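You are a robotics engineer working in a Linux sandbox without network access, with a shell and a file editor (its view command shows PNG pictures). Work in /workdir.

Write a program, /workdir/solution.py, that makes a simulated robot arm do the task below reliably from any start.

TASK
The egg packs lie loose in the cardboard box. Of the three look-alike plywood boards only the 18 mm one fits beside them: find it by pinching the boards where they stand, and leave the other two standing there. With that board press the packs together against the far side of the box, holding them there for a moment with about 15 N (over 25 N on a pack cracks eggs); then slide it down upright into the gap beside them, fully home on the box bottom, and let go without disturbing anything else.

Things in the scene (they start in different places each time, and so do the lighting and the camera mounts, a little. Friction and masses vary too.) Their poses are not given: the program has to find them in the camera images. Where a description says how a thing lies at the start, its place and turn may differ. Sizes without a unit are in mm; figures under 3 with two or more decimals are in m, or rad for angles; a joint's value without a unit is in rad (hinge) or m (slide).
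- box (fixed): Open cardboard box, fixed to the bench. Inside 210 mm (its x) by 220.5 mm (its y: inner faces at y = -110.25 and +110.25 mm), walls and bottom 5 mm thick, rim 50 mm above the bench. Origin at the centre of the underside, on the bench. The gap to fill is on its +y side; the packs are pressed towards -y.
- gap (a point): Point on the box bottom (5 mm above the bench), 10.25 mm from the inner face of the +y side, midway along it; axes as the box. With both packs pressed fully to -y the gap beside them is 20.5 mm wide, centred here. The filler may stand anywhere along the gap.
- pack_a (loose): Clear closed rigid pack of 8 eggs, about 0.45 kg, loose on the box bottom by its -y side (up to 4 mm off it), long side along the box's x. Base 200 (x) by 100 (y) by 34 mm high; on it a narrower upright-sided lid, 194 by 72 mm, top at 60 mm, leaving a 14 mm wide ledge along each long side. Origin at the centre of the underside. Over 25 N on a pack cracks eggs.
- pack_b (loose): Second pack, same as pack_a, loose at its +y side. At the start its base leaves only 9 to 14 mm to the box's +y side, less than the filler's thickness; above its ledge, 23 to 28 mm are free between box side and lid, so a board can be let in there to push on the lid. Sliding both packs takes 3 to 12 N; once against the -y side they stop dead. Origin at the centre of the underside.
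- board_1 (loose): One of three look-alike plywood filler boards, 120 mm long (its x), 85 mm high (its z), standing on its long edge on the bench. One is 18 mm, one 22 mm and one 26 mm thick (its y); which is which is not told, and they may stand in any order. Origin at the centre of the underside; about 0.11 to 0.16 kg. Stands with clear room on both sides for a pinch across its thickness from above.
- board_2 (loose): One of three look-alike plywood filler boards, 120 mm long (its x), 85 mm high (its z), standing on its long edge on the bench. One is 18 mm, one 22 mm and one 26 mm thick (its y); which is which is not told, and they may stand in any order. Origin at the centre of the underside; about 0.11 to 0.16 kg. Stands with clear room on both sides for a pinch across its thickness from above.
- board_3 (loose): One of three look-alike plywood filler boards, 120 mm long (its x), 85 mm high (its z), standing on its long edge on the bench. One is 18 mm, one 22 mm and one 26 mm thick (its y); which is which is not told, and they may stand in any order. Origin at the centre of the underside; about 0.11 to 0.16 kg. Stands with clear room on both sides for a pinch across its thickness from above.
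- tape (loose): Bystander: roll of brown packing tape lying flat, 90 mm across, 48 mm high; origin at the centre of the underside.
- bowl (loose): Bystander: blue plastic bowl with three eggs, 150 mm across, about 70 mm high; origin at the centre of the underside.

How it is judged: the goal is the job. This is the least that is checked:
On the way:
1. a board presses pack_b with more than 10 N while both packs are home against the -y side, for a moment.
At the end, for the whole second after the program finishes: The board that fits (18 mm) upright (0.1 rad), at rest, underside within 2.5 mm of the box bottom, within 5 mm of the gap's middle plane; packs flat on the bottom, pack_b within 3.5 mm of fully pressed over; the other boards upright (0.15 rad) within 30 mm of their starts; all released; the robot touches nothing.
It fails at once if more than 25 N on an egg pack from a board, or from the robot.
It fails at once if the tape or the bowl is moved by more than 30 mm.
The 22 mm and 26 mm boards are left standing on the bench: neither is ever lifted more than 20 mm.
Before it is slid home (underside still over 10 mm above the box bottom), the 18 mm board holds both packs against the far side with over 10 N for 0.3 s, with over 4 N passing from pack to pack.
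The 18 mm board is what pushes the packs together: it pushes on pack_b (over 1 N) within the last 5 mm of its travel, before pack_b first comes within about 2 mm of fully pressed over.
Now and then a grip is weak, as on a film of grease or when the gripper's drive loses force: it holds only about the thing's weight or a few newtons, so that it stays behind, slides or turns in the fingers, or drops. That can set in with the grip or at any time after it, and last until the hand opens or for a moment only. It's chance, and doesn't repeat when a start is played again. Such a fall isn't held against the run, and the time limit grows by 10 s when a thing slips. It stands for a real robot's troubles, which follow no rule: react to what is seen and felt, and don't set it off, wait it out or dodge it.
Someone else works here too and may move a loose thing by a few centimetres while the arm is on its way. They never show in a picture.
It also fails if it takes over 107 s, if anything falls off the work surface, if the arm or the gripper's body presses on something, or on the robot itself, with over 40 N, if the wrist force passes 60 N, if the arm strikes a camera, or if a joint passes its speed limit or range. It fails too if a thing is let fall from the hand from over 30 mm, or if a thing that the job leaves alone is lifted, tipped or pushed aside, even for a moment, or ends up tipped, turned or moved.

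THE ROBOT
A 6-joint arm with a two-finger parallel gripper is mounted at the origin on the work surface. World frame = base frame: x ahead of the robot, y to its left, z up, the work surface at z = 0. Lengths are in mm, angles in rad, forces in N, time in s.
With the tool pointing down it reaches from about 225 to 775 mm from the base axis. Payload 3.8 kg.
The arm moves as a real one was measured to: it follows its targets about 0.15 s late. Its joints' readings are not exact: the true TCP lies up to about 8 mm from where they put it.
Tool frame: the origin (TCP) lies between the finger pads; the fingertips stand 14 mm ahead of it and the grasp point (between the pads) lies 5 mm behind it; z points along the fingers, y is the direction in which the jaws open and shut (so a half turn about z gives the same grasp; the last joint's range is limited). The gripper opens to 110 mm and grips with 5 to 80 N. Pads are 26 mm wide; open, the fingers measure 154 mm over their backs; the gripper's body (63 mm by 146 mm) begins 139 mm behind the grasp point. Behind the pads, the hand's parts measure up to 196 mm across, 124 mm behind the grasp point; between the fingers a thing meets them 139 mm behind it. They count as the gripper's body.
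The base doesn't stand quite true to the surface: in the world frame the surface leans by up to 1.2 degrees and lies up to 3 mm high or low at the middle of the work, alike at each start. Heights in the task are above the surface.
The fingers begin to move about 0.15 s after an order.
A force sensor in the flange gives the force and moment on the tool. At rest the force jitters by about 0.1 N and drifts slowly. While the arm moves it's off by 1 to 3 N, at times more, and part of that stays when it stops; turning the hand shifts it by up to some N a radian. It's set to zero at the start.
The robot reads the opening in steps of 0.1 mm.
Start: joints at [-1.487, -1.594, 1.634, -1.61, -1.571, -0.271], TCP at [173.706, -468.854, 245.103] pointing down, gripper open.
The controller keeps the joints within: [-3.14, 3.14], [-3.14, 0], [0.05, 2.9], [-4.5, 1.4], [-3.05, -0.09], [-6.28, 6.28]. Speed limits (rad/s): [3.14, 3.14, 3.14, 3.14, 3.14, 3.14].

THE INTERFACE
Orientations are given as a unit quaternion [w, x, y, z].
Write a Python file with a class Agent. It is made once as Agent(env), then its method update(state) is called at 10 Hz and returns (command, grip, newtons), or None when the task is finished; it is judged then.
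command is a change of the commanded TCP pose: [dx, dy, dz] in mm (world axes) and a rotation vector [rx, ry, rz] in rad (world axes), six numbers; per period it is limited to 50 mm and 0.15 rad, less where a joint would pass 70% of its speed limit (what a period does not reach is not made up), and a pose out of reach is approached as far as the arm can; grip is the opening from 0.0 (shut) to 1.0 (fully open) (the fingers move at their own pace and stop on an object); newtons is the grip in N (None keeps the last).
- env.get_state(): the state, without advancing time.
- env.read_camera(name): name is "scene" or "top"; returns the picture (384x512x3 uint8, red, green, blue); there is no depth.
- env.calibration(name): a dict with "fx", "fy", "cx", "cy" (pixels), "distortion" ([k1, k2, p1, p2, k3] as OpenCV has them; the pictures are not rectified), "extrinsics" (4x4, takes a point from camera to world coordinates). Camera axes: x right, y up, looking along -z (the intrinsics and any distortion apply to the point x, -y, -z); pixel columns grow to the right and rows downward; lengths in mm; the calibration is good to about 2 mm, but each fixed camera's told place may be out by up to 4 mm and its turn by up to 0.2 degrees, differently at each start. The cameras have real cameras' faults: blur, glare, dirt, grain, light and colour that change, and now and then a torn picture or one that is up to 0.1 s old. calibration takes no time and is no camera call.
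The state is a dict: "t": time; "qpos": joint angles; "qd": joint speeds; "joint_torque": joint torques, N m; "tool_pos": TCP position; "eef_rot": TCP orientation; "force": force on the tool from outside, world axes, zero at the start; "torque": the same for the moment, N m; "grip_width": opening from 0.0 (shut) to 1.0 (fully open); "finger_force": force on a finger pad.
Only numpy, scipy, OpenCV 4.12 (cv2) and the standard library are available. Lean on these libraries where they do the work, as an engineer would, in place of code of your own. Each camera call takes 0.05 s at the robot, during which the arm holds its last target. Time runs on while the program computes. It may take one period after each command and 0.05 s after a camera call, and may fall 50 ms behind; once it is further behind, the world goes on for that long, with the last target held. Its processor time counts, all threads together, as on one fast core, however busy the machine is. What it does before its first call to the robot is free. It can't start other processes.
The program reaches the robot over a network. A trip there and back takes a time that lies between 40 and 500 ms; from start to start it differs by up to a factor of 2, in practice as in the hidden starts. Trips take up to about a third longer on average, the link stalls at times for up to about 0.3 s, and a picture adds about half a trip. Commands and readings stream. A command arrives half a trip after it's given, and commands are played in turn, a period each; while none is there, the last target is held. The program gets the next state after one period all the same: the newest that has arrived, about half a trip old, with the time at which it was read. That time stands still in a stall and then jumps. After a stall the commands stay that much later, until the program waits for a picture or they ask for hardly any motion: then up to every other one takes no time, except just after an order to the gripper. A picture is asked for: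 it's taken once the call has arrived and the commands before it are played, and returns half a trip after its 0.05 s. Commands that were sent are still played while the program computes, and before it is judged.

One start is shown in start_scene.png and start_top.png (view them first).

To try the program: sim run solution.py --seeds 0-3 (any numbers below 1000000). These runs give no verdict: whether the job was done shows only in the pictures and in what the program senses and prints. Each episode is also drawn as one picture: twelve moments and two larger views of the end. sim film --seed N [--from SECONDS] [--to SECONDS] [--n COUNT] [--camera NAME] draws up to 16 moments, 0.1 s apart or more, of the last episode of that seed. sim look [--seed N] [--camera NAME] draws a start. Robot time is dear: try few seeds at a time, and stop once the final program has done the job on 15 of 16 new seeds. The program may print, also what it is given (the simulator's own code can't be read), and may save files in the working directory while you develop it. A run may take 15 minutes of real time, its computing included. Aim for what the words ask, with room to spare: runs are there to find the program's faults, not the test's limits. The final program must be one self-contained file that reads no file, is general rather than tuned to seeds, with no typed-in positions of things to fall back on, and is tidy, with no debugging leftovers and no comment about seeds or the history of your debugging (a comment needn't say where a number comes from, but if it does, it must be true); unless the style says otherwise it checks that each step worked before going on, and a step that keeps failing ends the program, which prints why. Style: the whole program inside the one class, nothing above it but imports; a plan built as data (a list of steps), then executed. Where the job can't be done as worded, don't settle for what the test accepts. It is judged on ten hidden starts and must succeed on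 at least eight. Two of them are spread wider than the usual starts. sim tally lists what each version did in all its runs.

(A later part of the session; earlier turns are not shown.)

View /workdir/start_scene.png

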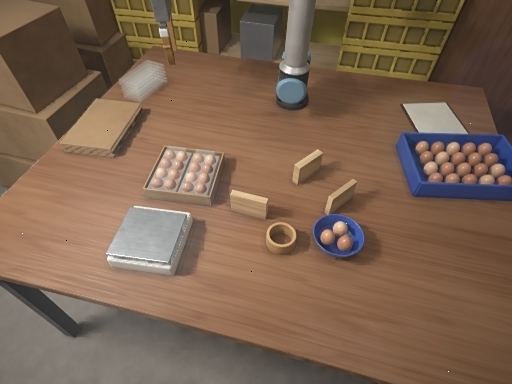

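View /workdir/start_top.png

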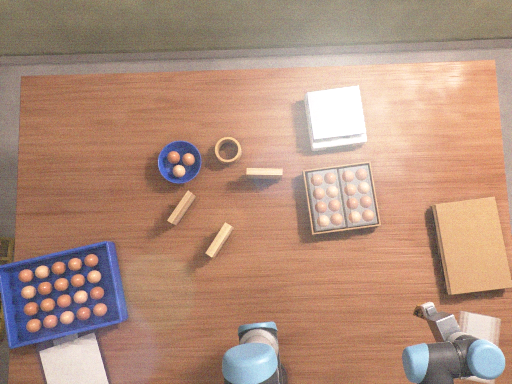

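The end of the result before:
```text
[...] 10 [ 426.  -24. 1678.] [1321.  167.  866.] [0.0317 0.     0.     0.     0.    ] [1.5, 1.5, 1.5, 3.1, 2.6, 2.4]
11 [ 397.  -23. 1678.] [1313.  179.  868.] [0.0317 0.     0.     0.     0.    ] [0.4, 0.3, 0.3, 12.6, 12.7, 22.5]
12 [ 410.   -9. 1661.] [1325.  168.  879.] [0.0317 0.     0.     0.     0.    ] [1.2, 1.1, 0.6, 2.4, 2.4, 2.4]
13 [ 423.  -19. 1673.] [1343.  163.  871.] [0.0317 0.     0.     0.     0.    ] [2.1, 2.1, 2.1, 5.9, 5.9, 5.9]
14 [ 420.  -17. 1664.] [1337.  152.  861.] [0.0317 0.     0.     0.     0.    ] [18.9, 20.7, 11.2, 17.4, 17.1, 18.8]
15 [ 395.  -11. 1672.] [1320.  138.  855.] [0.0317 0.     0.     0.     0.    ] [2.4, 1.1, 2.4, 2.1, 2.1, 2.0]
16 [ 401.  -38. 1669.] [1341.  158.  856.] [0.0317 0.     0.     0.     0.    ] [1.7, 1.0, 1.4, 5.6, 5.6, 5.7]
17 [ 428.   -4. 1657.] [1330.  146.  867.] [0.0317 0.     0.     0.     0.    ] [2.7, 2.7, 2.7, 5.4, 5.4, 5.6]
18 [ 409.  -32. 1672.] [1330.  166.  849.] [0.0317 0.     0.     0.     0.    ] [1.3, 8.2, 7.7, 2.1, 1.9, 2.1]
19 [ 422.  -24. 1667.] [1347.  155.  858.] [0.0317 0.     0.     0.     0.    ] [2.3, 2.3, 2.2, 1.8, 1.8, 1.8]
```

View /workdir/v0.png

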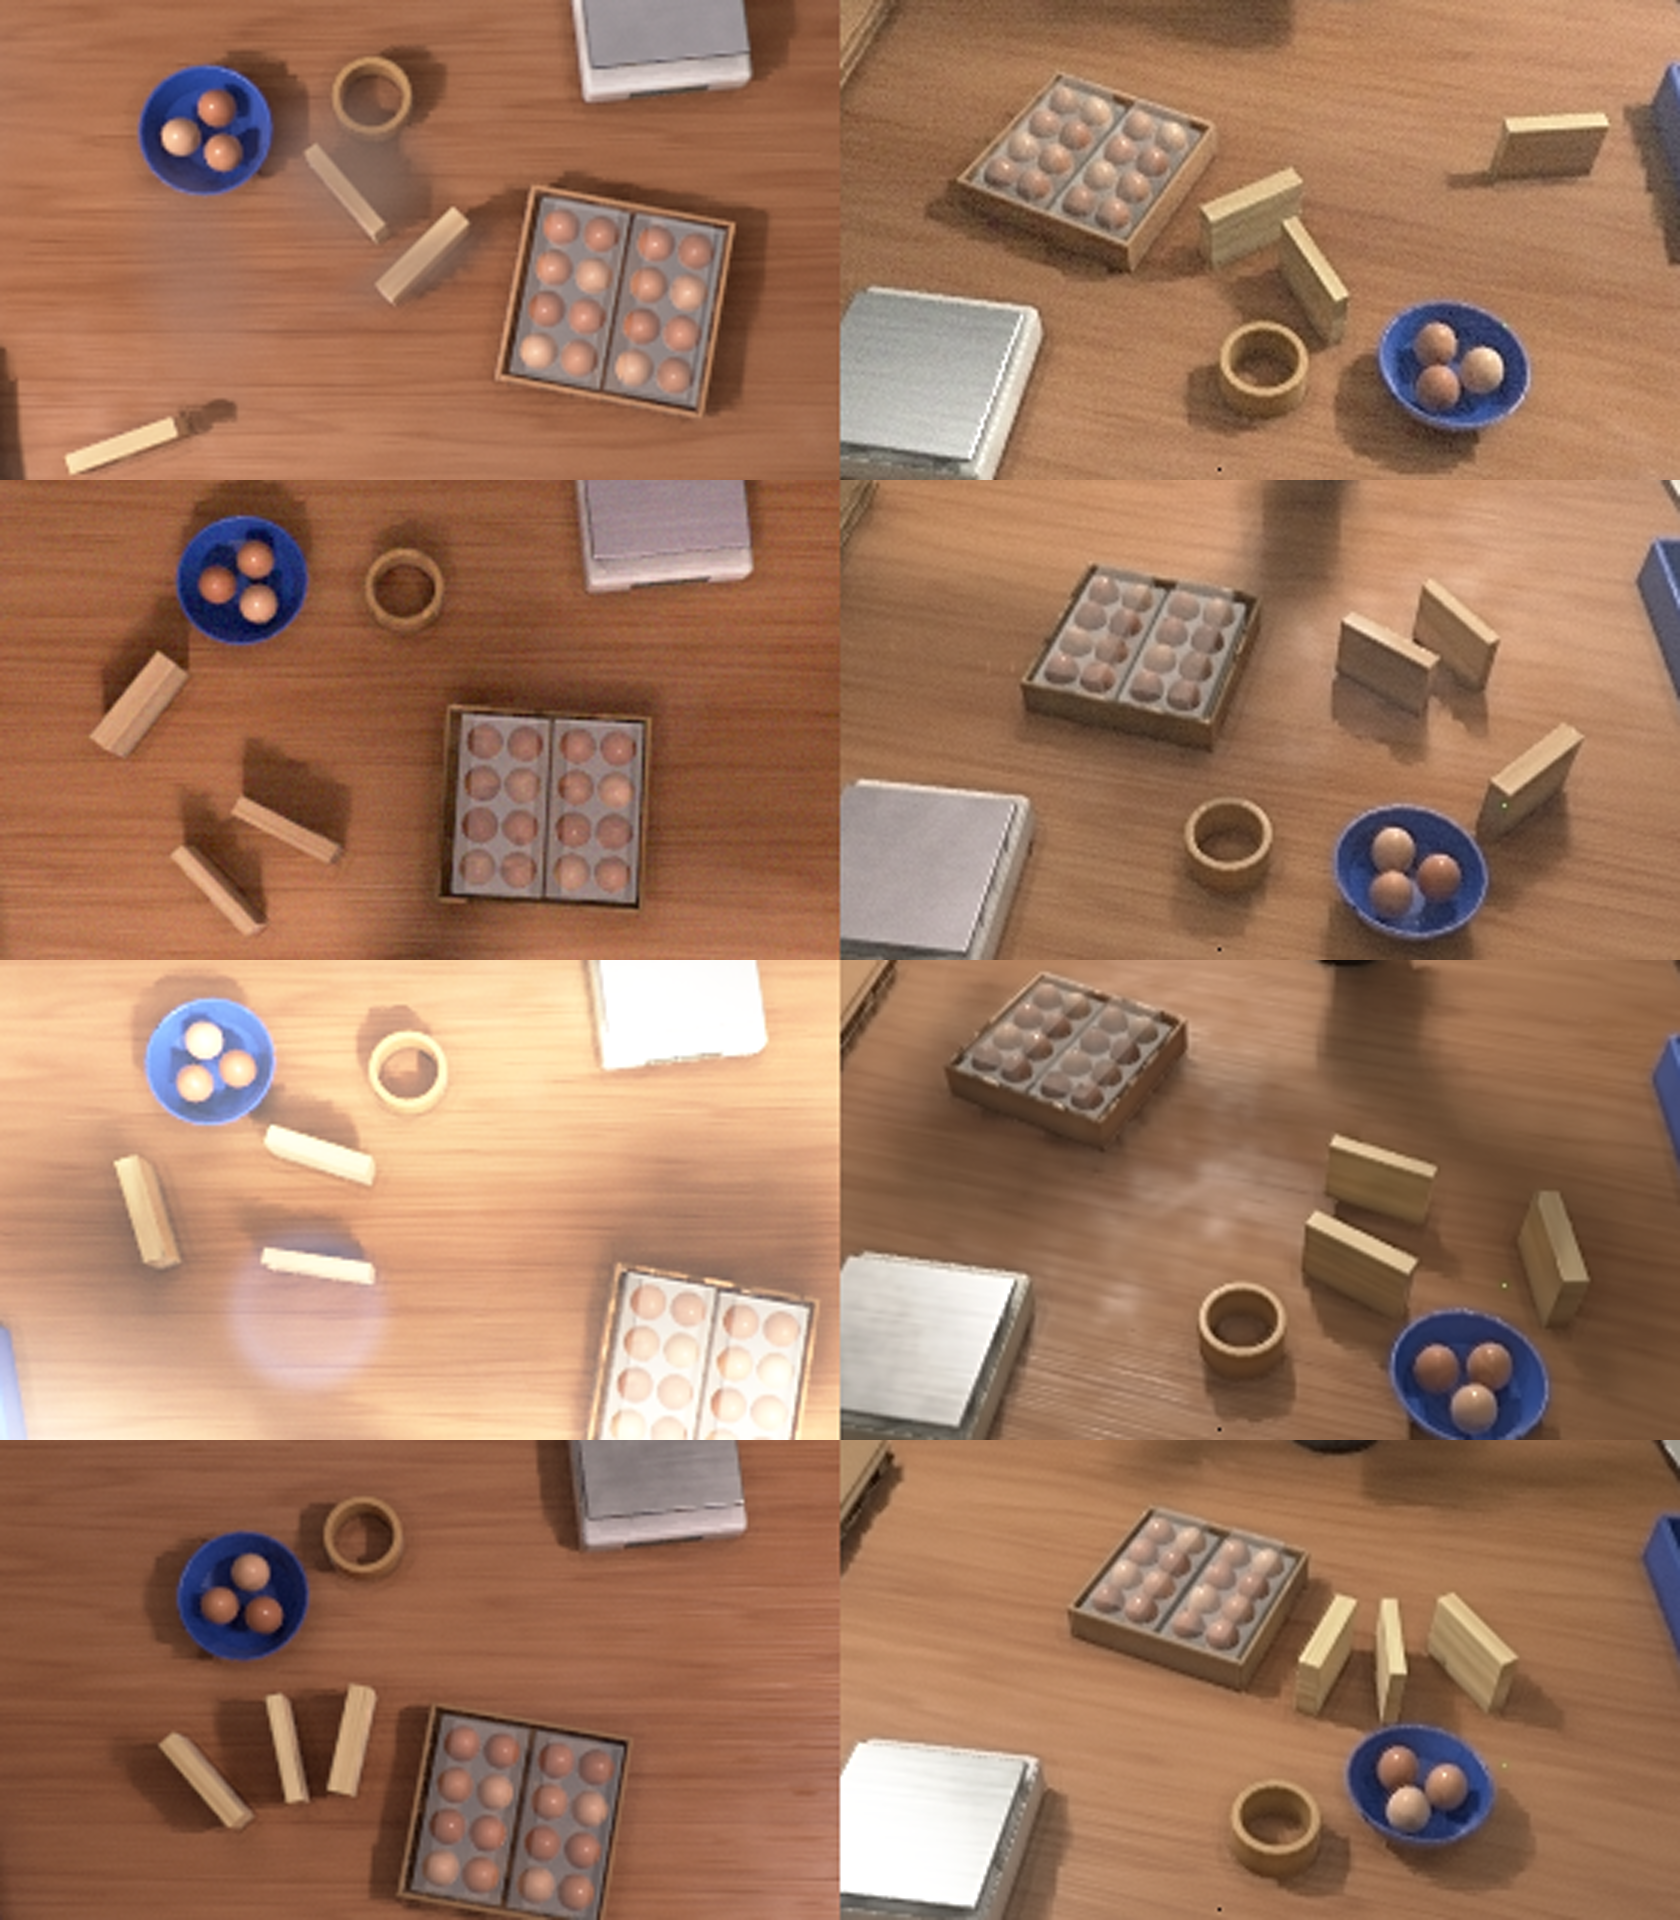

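```bash
cd /workdir; cat > vis.py <<'E'
import numpy as np, cv2
from scipy import ndimage
class V:
    BOARD_L, BOARD_H = 120.0, 85.0
    RIM_Z=50.0
    AREA=(180.,830.,-560.,560.)
    def view(self, cal, frames):
        rgb = np.median(frames,0) if len(frames)>2 else np.mean(frames,0)
        img = np.log(rgb.astype(np.float32)+20)
        return dict(cal=cal, inv=np.linalg.inv(cal['extrinsics']), eye=cal['extrinsics'][:3,3], img=img, smooth=cv2.GaussianBlur(img,(0,0),0.5))
    @staticmethod
    def project(view, pts):
        cal=view['cal']; p=pts@view['inv'][:3,:3].T+view['inv'][:3,3]
        x,y=-p[...,0]/p[...,2],p[...,1]/p[...,2]
        k1,k2,p1,p2,k3=cal['distortion']; r2=x*x+y*y; g=1+r2*(k1+r2*(k2+r2*k3))
        u=x*g+2*p1*x*y+p2*(r2+2*x*x); v=y*g+p1*(r2+2*y*y)+2*p2*x*y
        return np.stack([cal['fx']*u+cal['cx'],cal['fy']*v+cal['cy']],-1).astype(np.float32)
    @staticmethod
    def sample(img, uv):
        flat=uv.reshape(len(uv),-1,2)
        return cv2.remap(img,flat,None,cv2.INTER_LINEAR,borderMode=cv2.BORDER_REPLICATE).reshape(uv.shape[:-1]+(3,))
    def plan_view(self, view, z, step):
        x0,x1,y0,y1=self.AREA
        X,Y=np.meshgrid(np.arange(x0,x1,step),np.arange(y0,y1,step))
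        return self.sample(view['smooth'],self.project(view,np.dstack([X,Y,np.full_like(X,z)])))
    @staticmethod
    def local_grid(half,step,yaw):
        g=np.arange(-half,half+1)*step
        X,Y=np.meshgrid(g,g); c,s=np.cos(yaw),np.sin(yaw)
        return c*X+s*Y, c*Y-s*X
    def spot_box(self, view):
        step=4.;half=36
        img=self.plan_view(view,42.,step); grey=img[...,2]-img[...,0]
        best=(-1,)
        for yaw in np.radians(np.arange(-90,90,5)):
            u,v=self.local_grid(half,step,yaw)
            egg=np.hypot(np.abs(np.abs(u)-47)-23.5,np.abs(np.abs(v)-52)-21)<18
            t=((np.abs(u)<100)&(np.abs(v)<102)&~egg).astype(np.float32)
            r=cv2.matchTemplate(grey,cv2.GaussianBlur(t,(0,0),1),cv2.TM_CCOEFF_NORMED)
            _,s,_,(i,j)=cv2.minMaxLoc(r)
            if s>best[0]: best=(s,self.AREA[0]+(i+half)*step,self.AREA[2]+(j+half)*step,yaw)
        return best
    def spot_boards(self, views, n=6):
        step=4.;angles=np.radians(np.arange(0,180,7.5))
        total=0
        for view in views:
            img=self.plan_view(view,self.BOARD_H,step)
            f=img[...,1]+1.5*(img[...,1]-img[...,0])
            f=img[...,1]
            resp=[]
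            for yaw in angles:
                u,v=self.local_grid(19,step,yaw)
                def mean(u0,v0,du,dv):
                    k=np.clip((du-np.abs(u-u0))/step+.5,0,1)*np.clip((dv-np.abs(v-v0))/step+.5,0,1)
                    return cv2.filter2D(f,-1,(k/k.sum()).astype(np.float32))
                top=np.minimum(mean(-28,0,27,6),mean(28,0,27,6))
                a,b,c,d=[np.clip(top-m,-.3,.3) for m in (mean(0,18,55,4),mean(0,-18,55,4),mean(68,0,4,8),mean(-68,0,4,8))]
                resp.append(cv2.dilate(np.minimum(a,b)+.5*(a+b)+.5*(c+d)+np.minimum(c,d)*.5,np.ones((3,3))))
            total=total+np.sqrt(np.maximum(resp,0))
        score,which=total.max(0),total.argmax(0)
        out=[]
        for _ in range(n):
            j,i=np.unravel_index(score.argmax(),score.shape)
            out.append((float(score[j,i]),self.AREA[0]+i*step,self.AREA[2]+j*step,angles[which[j,i]]))
            cv2.circle(score,(int(i),int(j)),11,0,-1)
        return out
E
cat > t1.py <<'E'
import pickle,time,numpy as np,cv2
cv2.setNumThreads(1)
from vis import *
v=V()
for i in range(20):
    d=pickle.load(open(f'data/s{i}.pkl','rb'))
    vs=[v.view(d['cal'][c],d['im'][c]) for c in ('top','scene')]
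    t=time.time(); b=[np.round(v.spot_box(w),2) for w in vs]; t1=time.time(); B=v.spot_boards(vs)
    print(i,*b,round(t1-t,2),round(time.time()-t1,2)); print('    ',[(round(s,2),x,y,round(np.degrees(a))) for s,x,y,a in [map(float,q) for q in B]])
E
python t1.py
```

```text
0 [ 8.70e-01  5.32e+02 -2.12e+02 -1.70e-01] [ 7.60e-01  5.20e+02 -2.16e+02 -1.70e-01] 0.07 0.66
     [(2.05, 576.0, 0.0, 135), (2.05, 372.0, 316.0, 105), (2.0, 648.0, 84.0, 38), (1.86, 392.0, 496.0, 0), (1.84, 344.0, 484.0, 0), (1.79, 276.0, 540.0, 98)]
1 [ 9.00e-01  6.08e+02 -2.64e+02  1.70e-01] [ 7.90e-01  6.16e+02 -2.68e+02  1.70e-01] 0.06 0.64
     [(2.05, 492.0, 4.0, 7), (2.05, 612.0, 168.0, 15), (2.05, 528.0, 216.0, 68), (1.69, 656.0, 184.0, 0), (1.66, 288.0, 552.0, 90), (1.61, 392.0, 548.0, 75)]
2 [ 8.60e-01  5.16e+02 -1.36e+02 -1.70e-01] [ 7.40e-01  5.12e+02 -1.32e+02 -1.70e-01] 0.06 0.64
     [(2.05, 536.0, 268.0, 53), (2.01, 416.0, 132.0, 105), (1.9, 508.0, 152.0, 135), (1.9, 376.0, 488.0, 22), (1.79, 308.0, 532.0, 0), (1.75, 824.0, -184.0, 0)]
3 [   0.89  588.   -204.      0.  ] [   0.72  592.   -196.      0.  ] 0.06 0.64
     [(2.05, 444.0, 248.0, 60), (2.01, 576.0, 136.0, 82), (1.95, 560.0, 0.0, 135), (1.93, 800.0, 256.0, 165), (1.9, 824.0, -176.0, 0), (1.81, 308.0, 532.0, 0)]
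4 [ 8.70e-01  5.24e+02 -1.72e+02 -1.70e-01] [ 7.10e-01  5.20e+02 -1.72e+02 -1.70e-01] 0.06 0.63
     [(1.99, 432.0, 48.0, 128), (1.95, 652.0, 128.0, 75), (1.94, 452.0, 188.0, 172), (1.86, 180.0, 552.0, 60), (1.75, 460.0, 12.0, 135), (1.64, 288.0, 552.0, 90)]
5 [ 8.70e-01  5.12e+02 -2.36e+02 -9.00e-02] [ 7.20e-01  5.16e+02 -2.40e+02 -9.00e-02] 0.06 0.63
     [(2.05, 504.0, 144.0, 75), (2.05, 404.0, 340.0, 53), (1.98, 596.0, 28.0, 150), (1.85, 524.0, 184.0, 82), (1.85, 284.0, 540.0, 98), (1.77, 328.0, 480.0, 7)]
6 [ 8.30e-01  5.08e+02 -1.44e+02 -9.00e-02] [ 7.60e-01  5.12e+02 -1.36e+02 -9.00e-02] 0.06 0.63
     [(1.99, 476.0, 144.0, 60), (1.88, 412.0, 216.0, 45), (1.85, 288.0, 548.0, 90), (1.83, 616.0, 320.0, 142), (1.79, 340.0, 548.0, 90), (1.74, 184.0, 552.0, 68)]
7 [ 8.80e-01  5.08e+02 -1.00e+02 -9.00e-02] [ 7.30e-01  5.04e+02 -9.60e+01 -9.00e-02] 0.06 0.62
     [(2.05, 388.0, 252.0, 7), (2.01, 404.0, 124.0, 142), (1.92, 652.0, 192.0, 98), (1.81, 432.0, 248.0, 7), (1.8, 780.0, 252.0, 172), (1.71, 300.0, 552.0, 90)]
8 [ 8.50e-01  5.36e+02 -1.28e+02  9.00e-02] [ 6.30e-01  5.36e+02 -1.24e+02  9.00e-02] 0.06 0.62
     [(2.05, 488.0, 92.0, 158), (2.05, 568.0, 148.0, 128), (2.05, 684.0, 184.0, 105), (1.97, 824.0, 264.0, 0), (1.84, 780.0, 268.0, 15), (1.81, 300.0, 552.0, 90)]
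9 [ 7.90e-01  5.64e+02 -2.04e+02  9.00e-02] [ 7.40e-01  5.60e+02 -1.96e+02  9.00e-02] 0.06 0.61
     [(2.05, 424.0, -16.0, 30), (2.03, 524.0, 200.0, 68), (1.92, 348.0, 484.0, 0), (1.91, 392.0, 492.0, 22), (1.89, 404.0, 256.0, 120), (1.88, 288.0, 508.0, 135)]
10 [ 8.40e-01  5.08e+02 -2.48e+02 -1.70e-01] [ 7.40e-01  5.12e+02 -2.44e+02 -1.70e-01] 0.06 0.6
     [(2.05, 432.0, -12.0, 98), (2.05, 508.0, 224.0, 53), (2.04, 556.0, 144.0, 90), (1.8, 300.0, 536.0, 0), (1.76, 412.0, 496.0, 0), (1.76, 332.0, 480.0, 22)]
11 [ 7.20e-01  3.96e+02 -2.88e+02 -1.70e-01] [ 7.50e-01  3.96e+02 -2.92e+02 -1.70e-01] 0.06 0.6
     [(2.05, 520.0, 132.0, 75), (1.99, 648.0, 132.0, 68), (1.84, 588.0, 332.0, 15), (1.57, 528.0, 176.0, 68), (1.54, 668.0, 172.0, 82), (1.43, 500.0, -244.0, 90)]
12 [ 8.30e-01  4.84e+02 -2.64e+02 -1.70e-01] [ 6.90e-01  4.88e+02 -2.64e+02 -1.70e-01] 0.06 0.62
     [(1.98, 476.0, 84.0, 53), (1.94, 300.0, 552.0, 90), (1.92, 620.0, 208.0, 53), (1.91, 452.0, 348.0, 22), (1.84, 352.0, 548.0, 75), (1.81, 780.0, 300.0, 165)]
13 [ 8.90e-01  5.84e+02 -2.80e+02 -9.00e-02] [ 7.6e-01  5.8e+02 -2.8e+02 -9.0e-02] 0.06 0.62
     [(2.05, 512.0, -36.0, 7), (2.05, 484.0, 80.0, 0), (2.05, 552.0, 308.0, 22), (1.61, 472.0, 552.0, 90), (1.59, 404.0, 492.0, 7), (1.58, 592.0, 328.0, 30)]
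14 [ 8.70e-01  5.04e+02 -1.48e+02  1.70e-01] [ 7.50e-01  5.04e+02 -1.48e+02  1.70e-01] 0.06 0.62
     [(2.0, 576.0, 176.0, 128), (1.95, 448.0, 360.0, 128), (1.91, 440.0, 184.0, 68), (1.87, 296.0, 552.0, 90), (1.77, 612.0, 148.0, 150), (1.69, 348.0, 552.0, 75)]
15 [ 8.40e-01  5.60e+02 -2.12e+02 -1.70e-01] [ 7.30e-01  5.64e+02 -2.12e+02 -1.70e-01] 0.06 0.64
     [(2.05, 640.0, 120.0, 142), (1.96, 392.0, 320.0, 0), (1.89, 296.0, 552.0, 90), (1.86, 412.0, 172.0, 142), (1.71, 348.0, 552.0, 90), (1.63, 196.0, 552.0, 90)]
16 [ 8.30e-01  5.84e+02 -2.60e+02 -9.00e-02] [ 4.60e-01  6.28e+02 -2.56e+02 -9.00e-02] 0.06 0.66
     [(2.04, 588.0, 168.0, 53), (2.0, 496.0, 112.0, 128), (1.84, 296.0, 552.0, 90), (1.69, 332.0, 524.0, 172), (1.68, 452.0, 348.0, 150), (1.58, 784.0, 228.0, 15)]
17 [ 8.60e-01  5.72e+02 -2.00e+02 -9.00e-02] [ 7.60e-01  5.84e+02 -2.04e+02 -9.00e-02] 0.07 0.68
     [(2.05, 436.0, 252.0, 15), (1.98, 520.0, 328.0, 150), (1.97, 512.0, 72.0, 68), (1.81, 388.0, 552.0, 90), (1.72, 280.0, 544.0, 98), (1.69, 208.0, 552.0, 90)]
18 [ 8.30e-01  5.96e+02 -2.92e+02 -1.70e-01] [ 7.70e-01  5.96e+02 -2.84e+02 -1.70e-01] 0.07 0.64
     [(1.95, 440.0, 40.0, 22), (1.95, 612.0, -8.0, 75), (1.91, 408.0, 224.0, 60), (1.88, 296.0, 540.0, 98), (1.83, 344.0, 552.0, 90), (1.61, 184.0, 552.0, 60)]
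19 [ 8.80e-01  4.56e+02 -1.04e+02 -1.70e-01] [ 7.50e-01  4.48e+02 -1.04e+02 -1.70e-01] 0.06 0.63
     [(2.05, 536.0, 72.0, 165), (2.05, 520.0, 144.0, 7), (2.03, 492.0, 236.0, 45), (1.96, 564.0, 152.0, 172), (1.84, 296.0, 552.0, 90), (1.63, 352.0, 552.0, 90)]
```

```bash
cd /workdir; cat > v3.py <<'E'
import pickle,time,numpy as np,cv2
from vis import *
v=V();T=[]
for i in (0,4,6,9,11,14,16,18):
    d=pickle.load(open(f'data/s{i}.pkl','rb'))
    R=[]
    for c in ('top','scene'):
        w=v.view(d['cal'][c],d['im'][c]); im=v.plan_view(w,85,4.)
        y=2*im[...,1]-im[...,0]-im[...,2]; y-=np.median(y)
        R+=[np.clip(np.exp(im)-20,0,255),np.repeat(np.clip(80+y*600,0,255)[...,None],3,2)]
    T.append(np.hstack(R))
o=np.hstack([np.vstack(T[:4]),np.vstack(T[4:])]).astype(np.uint8)
cv2.imwrite('v0.png',cv2.resize(o,None,fx=1.4,fy=1.4)[...,::-1])
E
python v3.py
```

View /workdir/v0.png

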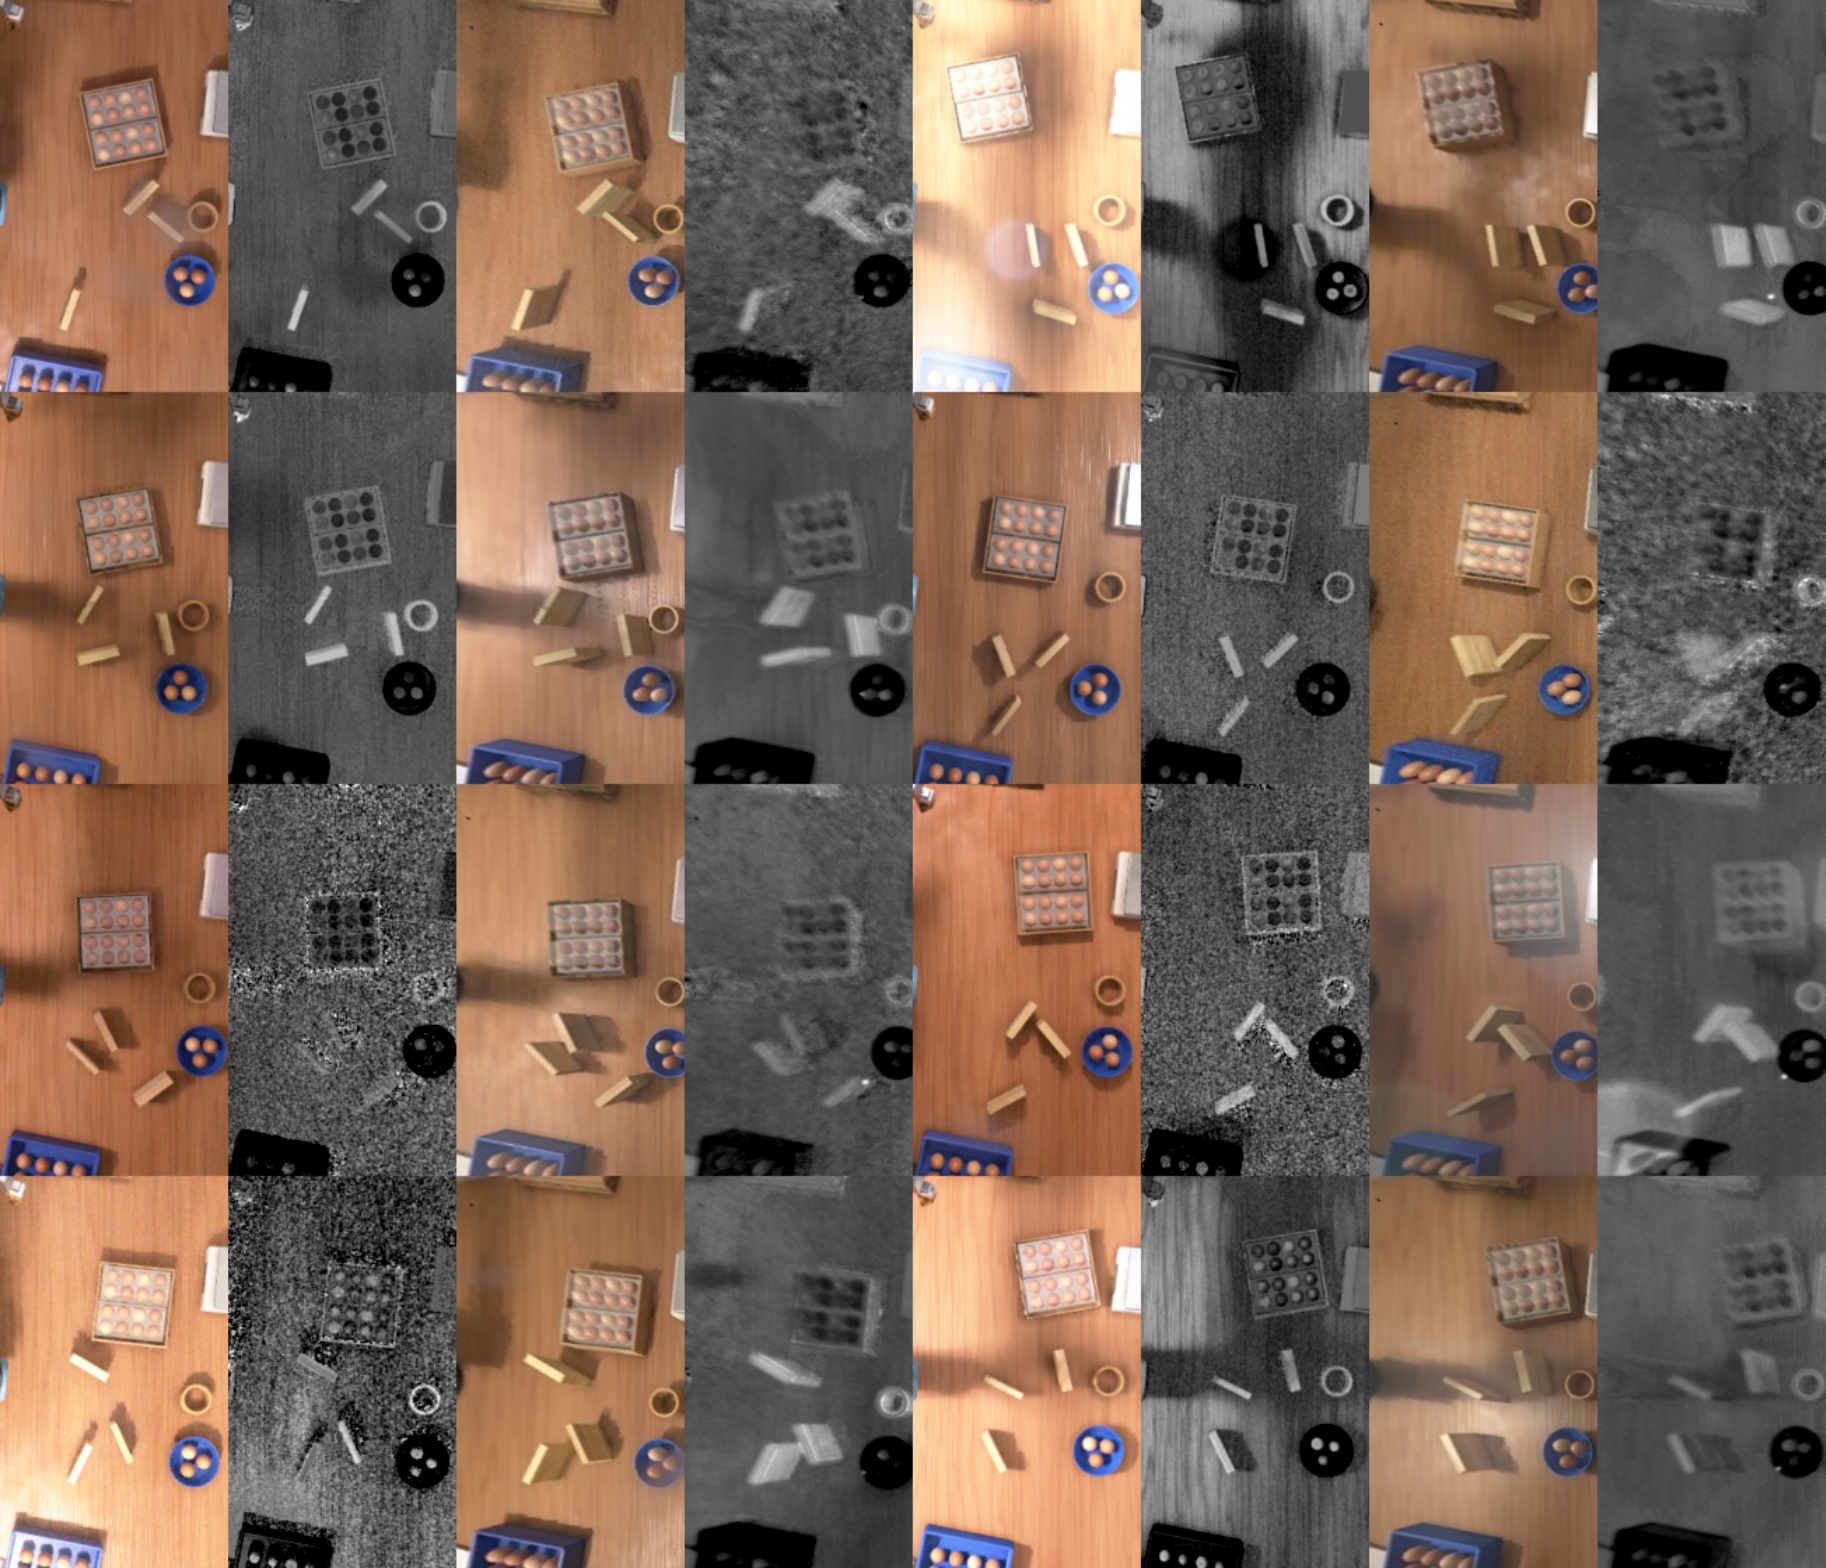

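```bash
cd /workdir; cat > vis2.py <<'E'
import numpy as np, cv2, itertools
from scipy.spatial.transform import Rotation
from vis import V
class W(V):
    def spot_boards(self, views, n=9):
        step=4.;angles=np.radians(np.arange(0,180,7.5))
        total=0
        plans=[self.plan_view(view,self.BOARD_H,step) for view in views]
        top=plans[0]
        blue=cv2.blur(((top[...,2]-top[...,0])>0.15).astype(np.float32),(9,9))>0.2
        green=np.dstack([p[...,1] for p in plans]); h,w=green.shape[:2]; size=int(np.hypot(h,w))
        resp=[]
        for yaw in angles:
            M=cv2.getRotationMatrix2D((w/2,h/2),np.degrees(yaw),1); M[:,2]+=(size-w)/2,(size-h)/2
            f=cv2.warpAffine(green,M,(size,size),borderMode=cv2.BORDER_REPLICATE)
            half,side,end=cv2.blur(f,(13,3)),cv2.blur(f,(27,1)),cv2.blur(f,(3,3))
            face=np.minimum(np.roll(half,7,1),np.roll(half,-7,1))
            a,b=[np.clip(face-np.roll(side,k,0),-.4,.4) for k in (4,-4)]
            c,d=[np.clip(face-np.roll(end,k,1),-.4,.4) for k in (17,-17)]
            r=cv2.dilate(np.minimum(a,b)+.5*(a+b+c+d+np.minimum(c,d)),np.ones((3,3)))
            r=np.sqrt(np.maximum(r,0)).reshape(size,size,-1).sum(2)
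            resp.append(cv2.warpAffine(r,M,(w,h),flags=cv2.WARP_INVERSE_MAP|cv2.INTER_LINEAR))
        resp=np.array(resp); resp[:,blue]=0
        score,which=resp.max(0),resp.argmax(0)
        out=[]
        for _ in range(n):
            j,i=np.unravel_index(score.argmax(),score.shape)
            out.append((float(score[j,i]),self.AREA[0]+i*step,self.AREA[2]+j*step,angles[which[j,i]]))
            cv2.circle(score,(int(i),int(j)),9,0,-1)
        return out
    def contrast(self, view, ends, reach=0.9):
        """ends: (N,E,2,3) -> colour step across each segment (N,E,3), pixel length"""
        uv=self.project(view,ends); a,d=uv[:,:,0],uv[:,:,1]-uv[:,:,0]
        length=np.linalg.norm(d,axis=-1)+1e-6
        n=(np.stack([-d[...,1],d[...,0]],-1)*(reach/length[...,None]))[:,:,None]
        pts=a[:,:,None]+d[:,:,None]*np.linspace(.08,.92,8,dtype=np.float32)[:,None]
        return (self.sample(view['smooth'],pts+n)-self.sample(view['smooth'],pts-n)).mean(2),length
    def cuboid(self, view, centre, rot, half):
        """visible edges"""
        eye=(view['eye']-centre[0])@rot[0]
        segs=[]
        for ax in range(3):
            j,k=(ax+1)%3,(ax+2)%3
            for sj,sk in itertools.product((-1,1),repeat=2):
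                if sj*eye[j]>half[0,j] or sk*eye[k]>half[0,k]:
                    for lo,hi in ((-1,0),(0,1)) if ax==0 else ((-1,1),):
                        s=np.zeros((2,3)); s[:,ax]=lo,hi; s[:,j]=sj; s[:,k]=sk; segs.append(s)
        local=np.array(segs).reshape(1,-1,3)*half[:,None]
        return (local@rot.transpose(0,2,1)+centre[:,None]).reshape(len(centre),-1,2,3), np.array(segs)
    def board_score(self, view, centre, rot, thick):
        half=np.stack(np.broadcast_arrays(np.full(len(centre),60.),thick/2,42.5),-1)
        ends,segs=self.cuboid(view,centre,rot,half)
        step,length=self.contrast(view,ends)
        w=np.sqrt(length[0])*np.where(segs[:,:,2].min(1)>0,1,.5)
        return np.sqrt(np.linalg.norm(step,axis=-1)+.01)@w/w.sum()
    @staticmethod
    def climb(score,start,spread,rounds=6,n=120):
        rng=np.random.default_rng(0); mean,spread=np.array(start,float),np.array(spread,float)
        for _ in range(rounds):
            p=mean+spread*rng.standard_normal((n,len(mean))); p[0]=mean
            s=score(p); elite=p[np.argsort(-s)[:n//10]]
            mean,spread=elite.mean(0),.75*elite.std(0)+.3*spread
        return mean,float(score(mean[None])[0])
    @staticmethod
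    def rz(yaw):
        return Rotation.from_rotvec(np.outer(yaw,[0,0,1])).as_matrix()
    def fit_board(self,view,x,y,yaw,t=22,z=0,spread=(4,4,.05,2)):
        def score(p):
            return self.board_score(view,np.column_stack([p[:,:2],np.full(len(p),42.5+z)]),self.rz(p[:,2]),np.clip(p[:,3],14,30))
        return self.climb(score,(x,y,yaw,t),spread)
    def box_score(self,view,p,z=50):
        ring=np.array([(-1,-1),(0,-1),(1,-1),(1,0),(1,1),(0,1),(-1,1),(-1,0),(-1,-1)],float)
        def side(hx,hy):
            pts=np.column_stack([ring*(hx,hy),np.full(9,z)])
            return np.stack([pts[:-1],pts[1:]],1)
        local=np.concatenate([side(110,115.25),side(105,110.25)[:,::-1]]).reshape(1,-1,3)
        ends=local@self.rz(p[:,2]).transpose(0,2,1)+np.column_stack([p[:,:2],np.zeros(len(p))])[:,None]
        step,_=self.contrast(view,ends.reshape(len(p),-1,2,3),.7)
        g=-step[...,:2].mean(-1)
        return (g/np.sqrt(np.abs(g)+.05)).mean(1)
    def draw(self,view,ends,img,k):
        for s in self.project(view,ends):
            a,b=((s+.5)*k-.5)*16
            cv2.line(img,tuple(a.astype(int)),tuple(b.astype(int)),(0,255,255),1,cv2.LINE_AA,4)
E
cat > t2.py <<'E'
import pickle,time,numpy as np,cv2
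cv2.setNumThreads(1)
np.set_printoptions(suppress=True,precision=1,linewidth=200)
from vis2 import *
v=W()
for i in range(20):
    d=pickle.load(open(f'data/s{i}.pkl','rb'))
    vs=[v.view(d['cal'][c],d['im'][c]) for c in ('top','scene')]
    t=time.time(); B=v.spot_boards(vs,7); t1=time.time()
    b=v.spot_box(vs[0])
    s=np.sin(b[3]);c=np.cos(b[3])
    bx=[v.climb(lambda p:v.box_score(w,p),(b[1]-4*s,b[2]+4*c,b[3]),(4,4,.03),n=200) for w in vs]
    print(i,'BOX',*[(p*[1,1,57.3],round(s,2)) for p,s in bx],bx[1][0]*[1,1,57.3]-bx[0][0]*[1,1,57.3],round(t1-t,2))
    R=[]
    for s,x,y,a in B:
        f=[v.fit_board(w,x,y,a) for w in vs]
        R.append((f[0][1]+f[1][1],s,f))
    for q,s,f in sorted(R,key=lambda r:-r[0]*r[1])[:5]:
        print('    %.2f %.2f (%.2f %.2f)'%(q,s,f[0][1],f[1][1]),f[0][0]*[1,1,57.3,1],(f[1][0]-f[0][0])[:3]*[1,1,57.3],round(f[1][0][3],1))
print(time.time()-t1)
E
python t2.py
```

```text
0 BOX (array([ 533. , -211.2,  -11.2]), 0.54) (array([ 521.2, -212.9,  -11.2]), 0.28) [-11.8  -1.7  -0. ] 0.19
    1.50 2.18 (0.74 0.76) [378.5 324.2 109.3  19.9] [-12.   -1.8   1. ] 23.4
    1.37 2.17 (0.61 0.76) [653.6  88.5  39.4  19.9] [-7.5 -2.2 -0.1] 17.0
    1.34 2.05 (0.69 0.65) [581.9   3.2 134.8  25.4] [-9.4 -2.6  0.6] 26.0
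    1.15 1.73 (0.64 0.51) [733.1 230.5   9.4  27.7] [ 1.3  0.2 -0.8] 23.6
    1.19 1.67 (0.59 0.59) [292.3 537.7  10.9  28.6] [15.7 -1.3 -0.6] 24.8
1 BOX (array([ 608.1, -258.2,   10.4]), 0.46) (array([ 615.7, -263.8,   10.4]), 0.37) [ 7.6 -5.6 -0. ] 0.18
    1.79 2.32 (0.93 0.86) [614.  179.2  15.1  26.3] [10.5 -7.3 -0.1] 25.4
    1.60 2.30 (0.91 0.69) [492.6  11.1   7.3  18. ] [ 9.9 -6.1 -0.4] 17.5
    1.59 2.15 (0.89 0.69) [523.3 224.2  73.4  24.3] [10.9 -6.8 -1. ] 23.1
    1.28 1.75 (0.62 0.65) [646.3 186.9  11.1  26.1] [ -6.3 -10.6   2.4] 24.9
    1.29 1.54 (0.75 0.54) [513.8  14.1   7.2  18.8] [ 6.4 -6.2  0.3] 19.1
2 BOX (array([ 518.2, -133.9,   -9.4]), 0.49) (array([ 513.7, -127.9,   -9.5]), 0.29) [-4.5  6.  -0.1] 0.18
    1.69 2.33 (0.92 0.77) [546.2 268.9  47.8  22.7] [-1.7  2.3 -1.4] 22.6
    1.70 2.20 (1.00 0.69) [418.5 135.8 104.   26.7] [-0.7  3.9  0.2] 29.2
    1.52 2.13 (0.91 0.61) [509.7 150.7 137.4  18.3] [-1.9  2.9 -0.1] 17.4
    1.21 1.76 (0.65 0.56) [299.5 536.4   8.1  27.4] [-11.8  -5.7  -3.5] 17.5
    1.22 1.73 (0.68 0.54) [565.7 290.7  48.8  22.8] [-1.   1.8 -1.2] 23.6
3 BOX (array([ 589.5, -198.2,    2. ]), 0.48) (array([ 590.8, -193.7,    1.7]), 0.29) [ 1.4  4.5 -0.3] 0.17
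    1.61 2.20 (0.90 0.70) [562.4  -0.3 138.6  21.9] [ 1.9  2.3 -0. ] 20.9
    1.51 2.29 (0.79 0.72) [446.  253.8  48.8  25.4] [ 4.5  1.9 -0.5] 27.1
    1.44 2.23 (0.81 0.63) [577.  134.3  84.5  17. ] [1.8 3.  0. ] 16.2
    1.18 1.74 (0.61 0.57) [313.8 539.5 186.4  23.3] [ 13.2 -20.2 -12.3] 24.8
    1.20 1.57 (0.68 0.53) [263.2 527.3  11.7  27.5] [ 3.7 -7.2 -2.9] 22.8
4 BOX (array([ 521.7, -169.4,   -9.9]), 0.32) (array([ 520.6, -167.7,   -9.4]), 0.22) [-1.1  1.7  0.4] 0.17
    1.58 2.15 (0.88 0.70) [436.   46.9 121.   18.5] [0.1 1.  1. ] 18.3
    1.49 2.17 (0.78 0.71) [656.2 130.2  78.5  21.7] [1.6 2.8 0.2] 23.9
    1.41 2.00 (0.77 0.64) [459.4 193.1 166.1  25. ] [ 0.1  1.  -0. ] 25.4
    1.25 1.81 (0.70 0.56) [452.   20.2 122.1  19.1] [0.4 2.8 3.4] 16.4
    1.06 1.63 (0.57 0.49) [650.1 103.6  76.8  22.6] [ 1.2 -1.7  0.7] 24.5
5 BOX (array([ 515.6, -234.7,   -5. ]), 0.49) (array([ 516.3, -236.9,   -5. ]), 0.32) [ 0.7 -2.2  0. ] 0.17
    1.66 2.37 (0.86 0.81) [511.2 152.2  75.1  18.3] [ 2.  -1.9 -1.6] 19.5
    1.58 2.37 (0.76 0.81) [409.5 348.8  54.2  21.7] [ 1.3 -2.2 -1. ] 22.2
    1.51 2.15 (0.81 0.71) [595.2  30.8 148.1  26.4] [ 3.1 -1.9  0.3] 25.3
    1.25 1.78 (0.63 0.61) [275.4 525.9 101.5  17.9] [11.2  1.3 16.1] 27.9
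    1.19 1.82 (0.58 0.61) [423.  367.2  54.7  21.7] [2.3 0.6 1.9] 22.5
6 BOX (array([ 507.7, -137.8,   -2.6]), 0.3) (array([ 508.9, -134.3,   -2.7]), 0.21) [ 1.2  3.6 -0.1] 0.18
    1.57 2.06 (0.84 0.73) [479.7 147.   63.8  22.6] [ 5.8  3.1 -0.5] 23.4
    1.50 1.96 (0.81 0.69) [618.9 316.5 144.   25.6] [ 7.1  2.4 -0.2] 25.3
    1.42 1.95 (0.73 0.69) [413.2 221.1  44.6  17.2] [ 7.1  2.8 -0.6] 17.9
    1.22 1.72 (0.69 0.52) [492.1 172.4  63.9  22.6] [6.7 3.7 0.7] 23.9
    1.01 1.64 (0.56 0.45) [350.  560.3  78.1  26.6] [-7.6 11.  -4. ] 21.6
7 BOX (array([507.2, -97.6,  -6.2]), 0.5) (array([504.8, -94.3,  -6.6]), 0.22) [-2.4  3.3 -0.4] 0.17
    1.61 2.30 (0.83 0.79) [393.1 248.7  -1.3  18.9] [-0.1  5.4 -0.9] 17.2
    1.59 2.23 (0.92 0.67) [411.9 122.6 149.4  21.6] [-2.   4.2  0.3] 22.2
    1.63 2.15 (0.93 0.70) [652.4 188.8  99.2  26.5] [ 1.   3.6 -0.5] 25.4
    1.33 1.95 (0.66 0.67) [405.5 248.6  -1.3  19. ] [11.4  4.1 -1.5] 17.5
    1.27 1.75 (0.65 0.63) [369.  249.3  -1.3  19.1] [-0.5  5.5  0.8] 17.5
8 BOX (array([ 533.2, -123.5,    6.6]), 0.43) (array([ 537.3, -121.9,    6.4]), 0.31) [ 4.1  1.6 -0.2] 0.17
    1.69 2.28 (0.91 0.78) [484.2  95.9 158.8  29.1] [8.7 3.  1. ] 25.5
    1.66 2.19 (0.79 0.87) [682.3 193.4 107.3  17.8] [8.  0.9 0.1] 19.2
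    1.55 2.28 (0.81 0.74) [564.6 156.4 127.7  22.9] [7.8 0.9 0.7] 21.6
    1.19 1.72 (0.69 0.50) [751.4 267.1   5.6  25. ] [ -7.5 -11.  -11.2] 17.2
    1.21 1.59 (0.70 0.51) [777.  269.8  16.7  28.4] [20.5 -9.9  7.5] 28.7
9 BOX (array([ 562.5, -197.9,    6.2]), 0.45) (array([ 556.7, -195.1,    6.4]), 0.37) [-5.8  2.8  0.2] 0.17
    1.63 2.26 (0.83 0.80) [433.7 -14.5  30.8  27.4] [-4.4  1.6 -0.4] 26.1
    1.50 2.18 (0.73 0.77) [526.7 202.7  66.   19.7] [-4.7  1.3 -0.9] 18.3
    1.40 2.08 (0.63 0.76) [406.9 259.8 116.1  23.4] [-4.5  1.2  1.2] 24.4
    1.12 1.86 (0.50 0.62) [320.5 542.6 181.2  23.9] [ 7.1 -3.2  1.5] 20.3
    1.13 1.67 (0.58 0.55) [537.1 225.8  66.1  20.1] [-4.   0.6 -0.7] 19.3
10 BOX (array([ 510.4, -244.7,   -8.2]), 0.37) (array([ 512.7, -241.3,   -8. ]), 0.21) [2.4 3.5 0.2] 0.17
    1.69 2.28 (0.91 0.78) [435.9  -7.4  98.3  26.4] [ 4.5  3.6 -1. ] 27.0
    1.66 2.28 (0.92 0.74) [511.2 227.7  54.9  22.5] [ 5.5  3.8 -1.2] 22.0
    1.64 2.26 (0.87 0.77) [554.4 145.6  92.2  23. ] [6.9 3.6 1.1] 17.4
    1.28 1.84 (0.68 0.60) [312.4 542.5 190.   25.8] [16.2 -6.2 -0.4] 20.2
    1.29 1.63 (0.66 0.63) [348.2 548.2   8.9  27.3] [-17.7 -12.    0.7] 22.0
11 BOX (array([ 395.8, -288.1,  -10.8]), 0.31) (array([ 392.4, -299.3,  -10.6]), 0.2) [ -3.4 -11.2   0.2] 0.17
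    1.42 2.32 (0.66 0.76) [522.6 141.2  80.3  20.6] [ 5.9 -1.4  0.8] 17.9
    1.41 2.06 (0.58 0.83) [650.6 140.4  71.4  23.4] [ 5.9 -0.9 -0. ] 21.3
    1.28 1.86 (0.59 0.69) [585.6 337.3  17.   24.6] [ 7.6 -1.9 -0.2] 25.4
    1.05 1.66 (0.50 0.55) [518.2 118.3  79.7  21.6] [  4.3 -13.9  -1.4] 18.3
    1.11 1.50 (0.51 0.60) [526.4 163.7  80.7  21.2] [ 5.5 -3.9 -1. ] 18.1
12 BOX (array([ 484.3, -260. ,   -7.5]), 0.56) (array([ 487.9, -261.1,   -7.4]), 0.28) [ 3.6 -1.1  0.1] 0.18
    1.64 2.22 (0.99 0.66) [470.5  91.6  46.5  23.2] [ 7.2 -1.2 -0.7] 22.1
    1.65 2.14 (0.93 0.71) [618.4 217.6  46.4  18.5] [ 7.  -2.6 -0.1] 17.0
    1.51 1.98 (0.80 0.71) [439.4 358.4   6.   27. ] [ 8.6 -3.7  0.5] 25.8
    1.24 1.67 (0.77 0.46) [638.5 238.9  46.3  18.6] [ 5.  -4.5 -0.4] 17.8
    1.11 1.64 (0.60 0.51) [765.  303.5  -3.7  27.8] [ 8.7  0.3 -6.7] 22.4
13 BOX (array([ 585.1, -278.4,   -5.5]), 0.43) (array([ 579.6, -277.3,   -5.6]), 0.29) [-5.5  1.1 -0. ] 0.18
    1.62 2.28 (0.90 0.73) [519.2 -31.3  12.   26.7] [-1.3  0.4  0.3] 26.1
    1.57 2.33 (0.82 0.76) [495.1  86.8   3.5  21.8] [-1.6 -0.4 -0.7] 21.8
    1.46 2.25 (0.75 0.71) [557.  316.2  21.2  17.8] [ 0.7 -1.1 -0.1] 17.2
    1.21 1.54 (0.64 0.57) [509.3  87.7   3.7  22.4] [10.3  0.5  0.7] 23.5
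    1.21 1.49 (0.62 0.59) [471.   86.5 179.7  22.4] [-1.4 -1.3  4.3] 23.5
14 BOX (array([ 502.2, -145.7,    8.3]), 0.53) (array([ 506. , -145.2,    8.5]), 0.37) [3.8 0.5 0.1] 0.17
    1.49 2.20 (0.77 0.72) [577.7 178.2 135.1  21.5] [ 6.  -1.2  0.7] 22.5
    1.48 2.11 (0.83 0.65) [438.7 193.5  68.8  27.7] [ 3.9 -1.2 -0.3] 25.2
    1.29 1.98 (0.70 0.59) [445.7 369.1 127.2  16.9] [ 5.3 -0.9 -0.1] 17.4
    1.06 1.76 (0.53 0.53) [603.2 152.9 136.6  22.1] [2.4 3.8 4. ] 23.3
    1.11 1.64 (0.52 0.59) [558.9 196.9 131.3  22.3] [ 6.8 -1.7  1.5] 22.6
15 BOX (array([ 560.6, -210. ,  -10.4]), 0.48) (array([ 564.3, -210. ,  -10.4]), 0.29) [ 3.7 -0.1 -0. ] 0.17
    1.45 2.07 (0.77 0.68) [638.8 129.6 147.4  25.2] [ 4.8 -1.5  0.2] 25.6
    1.38 2.03 (0.72 0.66) [388.2 328.5 173.1  21.3] [ 5.3 -3.3 -0.9] 24.2
    1.24 1.95 (0.65 0.59) [409.9 176.2 143.5  17.6] [ 6.3 -1.6  0.4] 18.1
    0.88 1.46 (0.39 0.48) [669.  109.3 169.6  16.4] [  5.6  -0.3 -18.1] 26.0
    0.85 1.42 (0.48 0.36) [ 654.7 -169.8   80.4   17.9] [18.3 12.2  4. ] 25.0
16 BOX (array([ 584. , -255.9,   -3.6]), 0.46) (array([ 589. , -257.3,   -3.6]), 0.16) [ 5.  -1.4 -0.1] 0.14
    1.69 2.22 (1.00 0.69) [583.  169.2  50.1  26.8] [ 8.4  8.1 -0.5] 25.8
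    1.45 2.06 (0.82 0.63) [490.3 113.8 126.8  22.5] [8.7 8.8 0.8] 22.5
    1.23 1.69 (0.68 0.54) [447.  347.2 152.   16.8] [ 9.6  7.3 -0. ] 17.6
    0.98 1.64 (0.55 0.43) [600.7 199.3  26.   26.4] [-14.7 -14.1  10.8] 15.9
    1.00 1.49 (0.60 0.39) [311.7 539.7 167.   27.1] [ 12.9 -17.1   7.4] 24.1
17 BOX (array([ 574.3, -195.7,   -3.1]), 0.45) (array([ 583.5, -200.3,   -3.2]), 0.31) [ 9.1 -4.7 -0.1] 0.13
    1.54 2.24 (0.80 0.75) [431.7 256.2  19.   17.5] [12.  -6.7 -0.6] 17.4
    1.52 2.01 (0.85 0.67) [504.9  71.7  72.4  23.1] [12.1 -4.9 -1.1] 22.3
    1.38 2.13 (0.80 0.58) [516.9 336.6 147.6  25.4] [12.6 -7.   0.8] 25.4
    1.27 1.83 (0.73 0.54) [214.8 518.7 101.8  22.5] [7.1 6.1 0.2] 15.7
    1.17 1.61 (0.64 0.53) [454.3 264.3  20.3  17.8] [ 7.8 -7.9 -0.6] 17.4
18 BOX (array([ 594.1, -286.6,   -9.5]), 0.4) (array([ 597.6, -283.3,   -9.6]), 0.28) [ 3.5  3.3 -0.1] 0.13
    1.46 2.05 (0.82 0.64) [437.5  41.6  26.9  18.6] [ 6.4  3.1 -1.3] 15.9
    1.34 1.96 (0.68 0.67) [410.1 230.   63.4  22.6] [ 8.3  1.3 -0.6] 22.4
    1.33 1.87 (0.77 0.56) [609.4  -6.7  77.2  26.3] [ 6.6  2.5 -0.1] 26.9
    1.12 1.51 (0.60 0.53) [400.6 557.8 100.8  30.4] [-9.4 -6.7  3.9] 19.9
    1.03 1.55 (0.56 0.47) [356.3 565.4  81.5  25.3] [-6.  10.2 -6.8] 23.5
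19 BOX (array([ 456.4, -102.2,   -9.9]), 0.45) (array([ 448.5, -104. ,  -10.1]), 0.27) [-7.9 -1.9 -0.2] 0.13
    1.72 2.37 (0.92 0.80) [529.7 153.   13.2  21.7] [-2.6 -0.5 -0.9] 17.0
    1.68 2.31 (0.91 0.77) [539.2  80.7 168.4  29.5] [-3.  -1.3  0.6] 25.8
    1.50 2.25 (0.82 0.68) [494.8 243.6  41.9  24.2] [-2.8 -1.1 -1.4] 21.9
    1.29 2.09 (0.70 0.59) [552.3 157.2  10.6  22.7] [ 9.4 -3.3 -2. ] 28.7
    1.07 1.74 (0.59 0.47) [502.2  86.6  -6.8  29. ] [16.2  4.2 14.7] 21.7
0.16320180892944336
```

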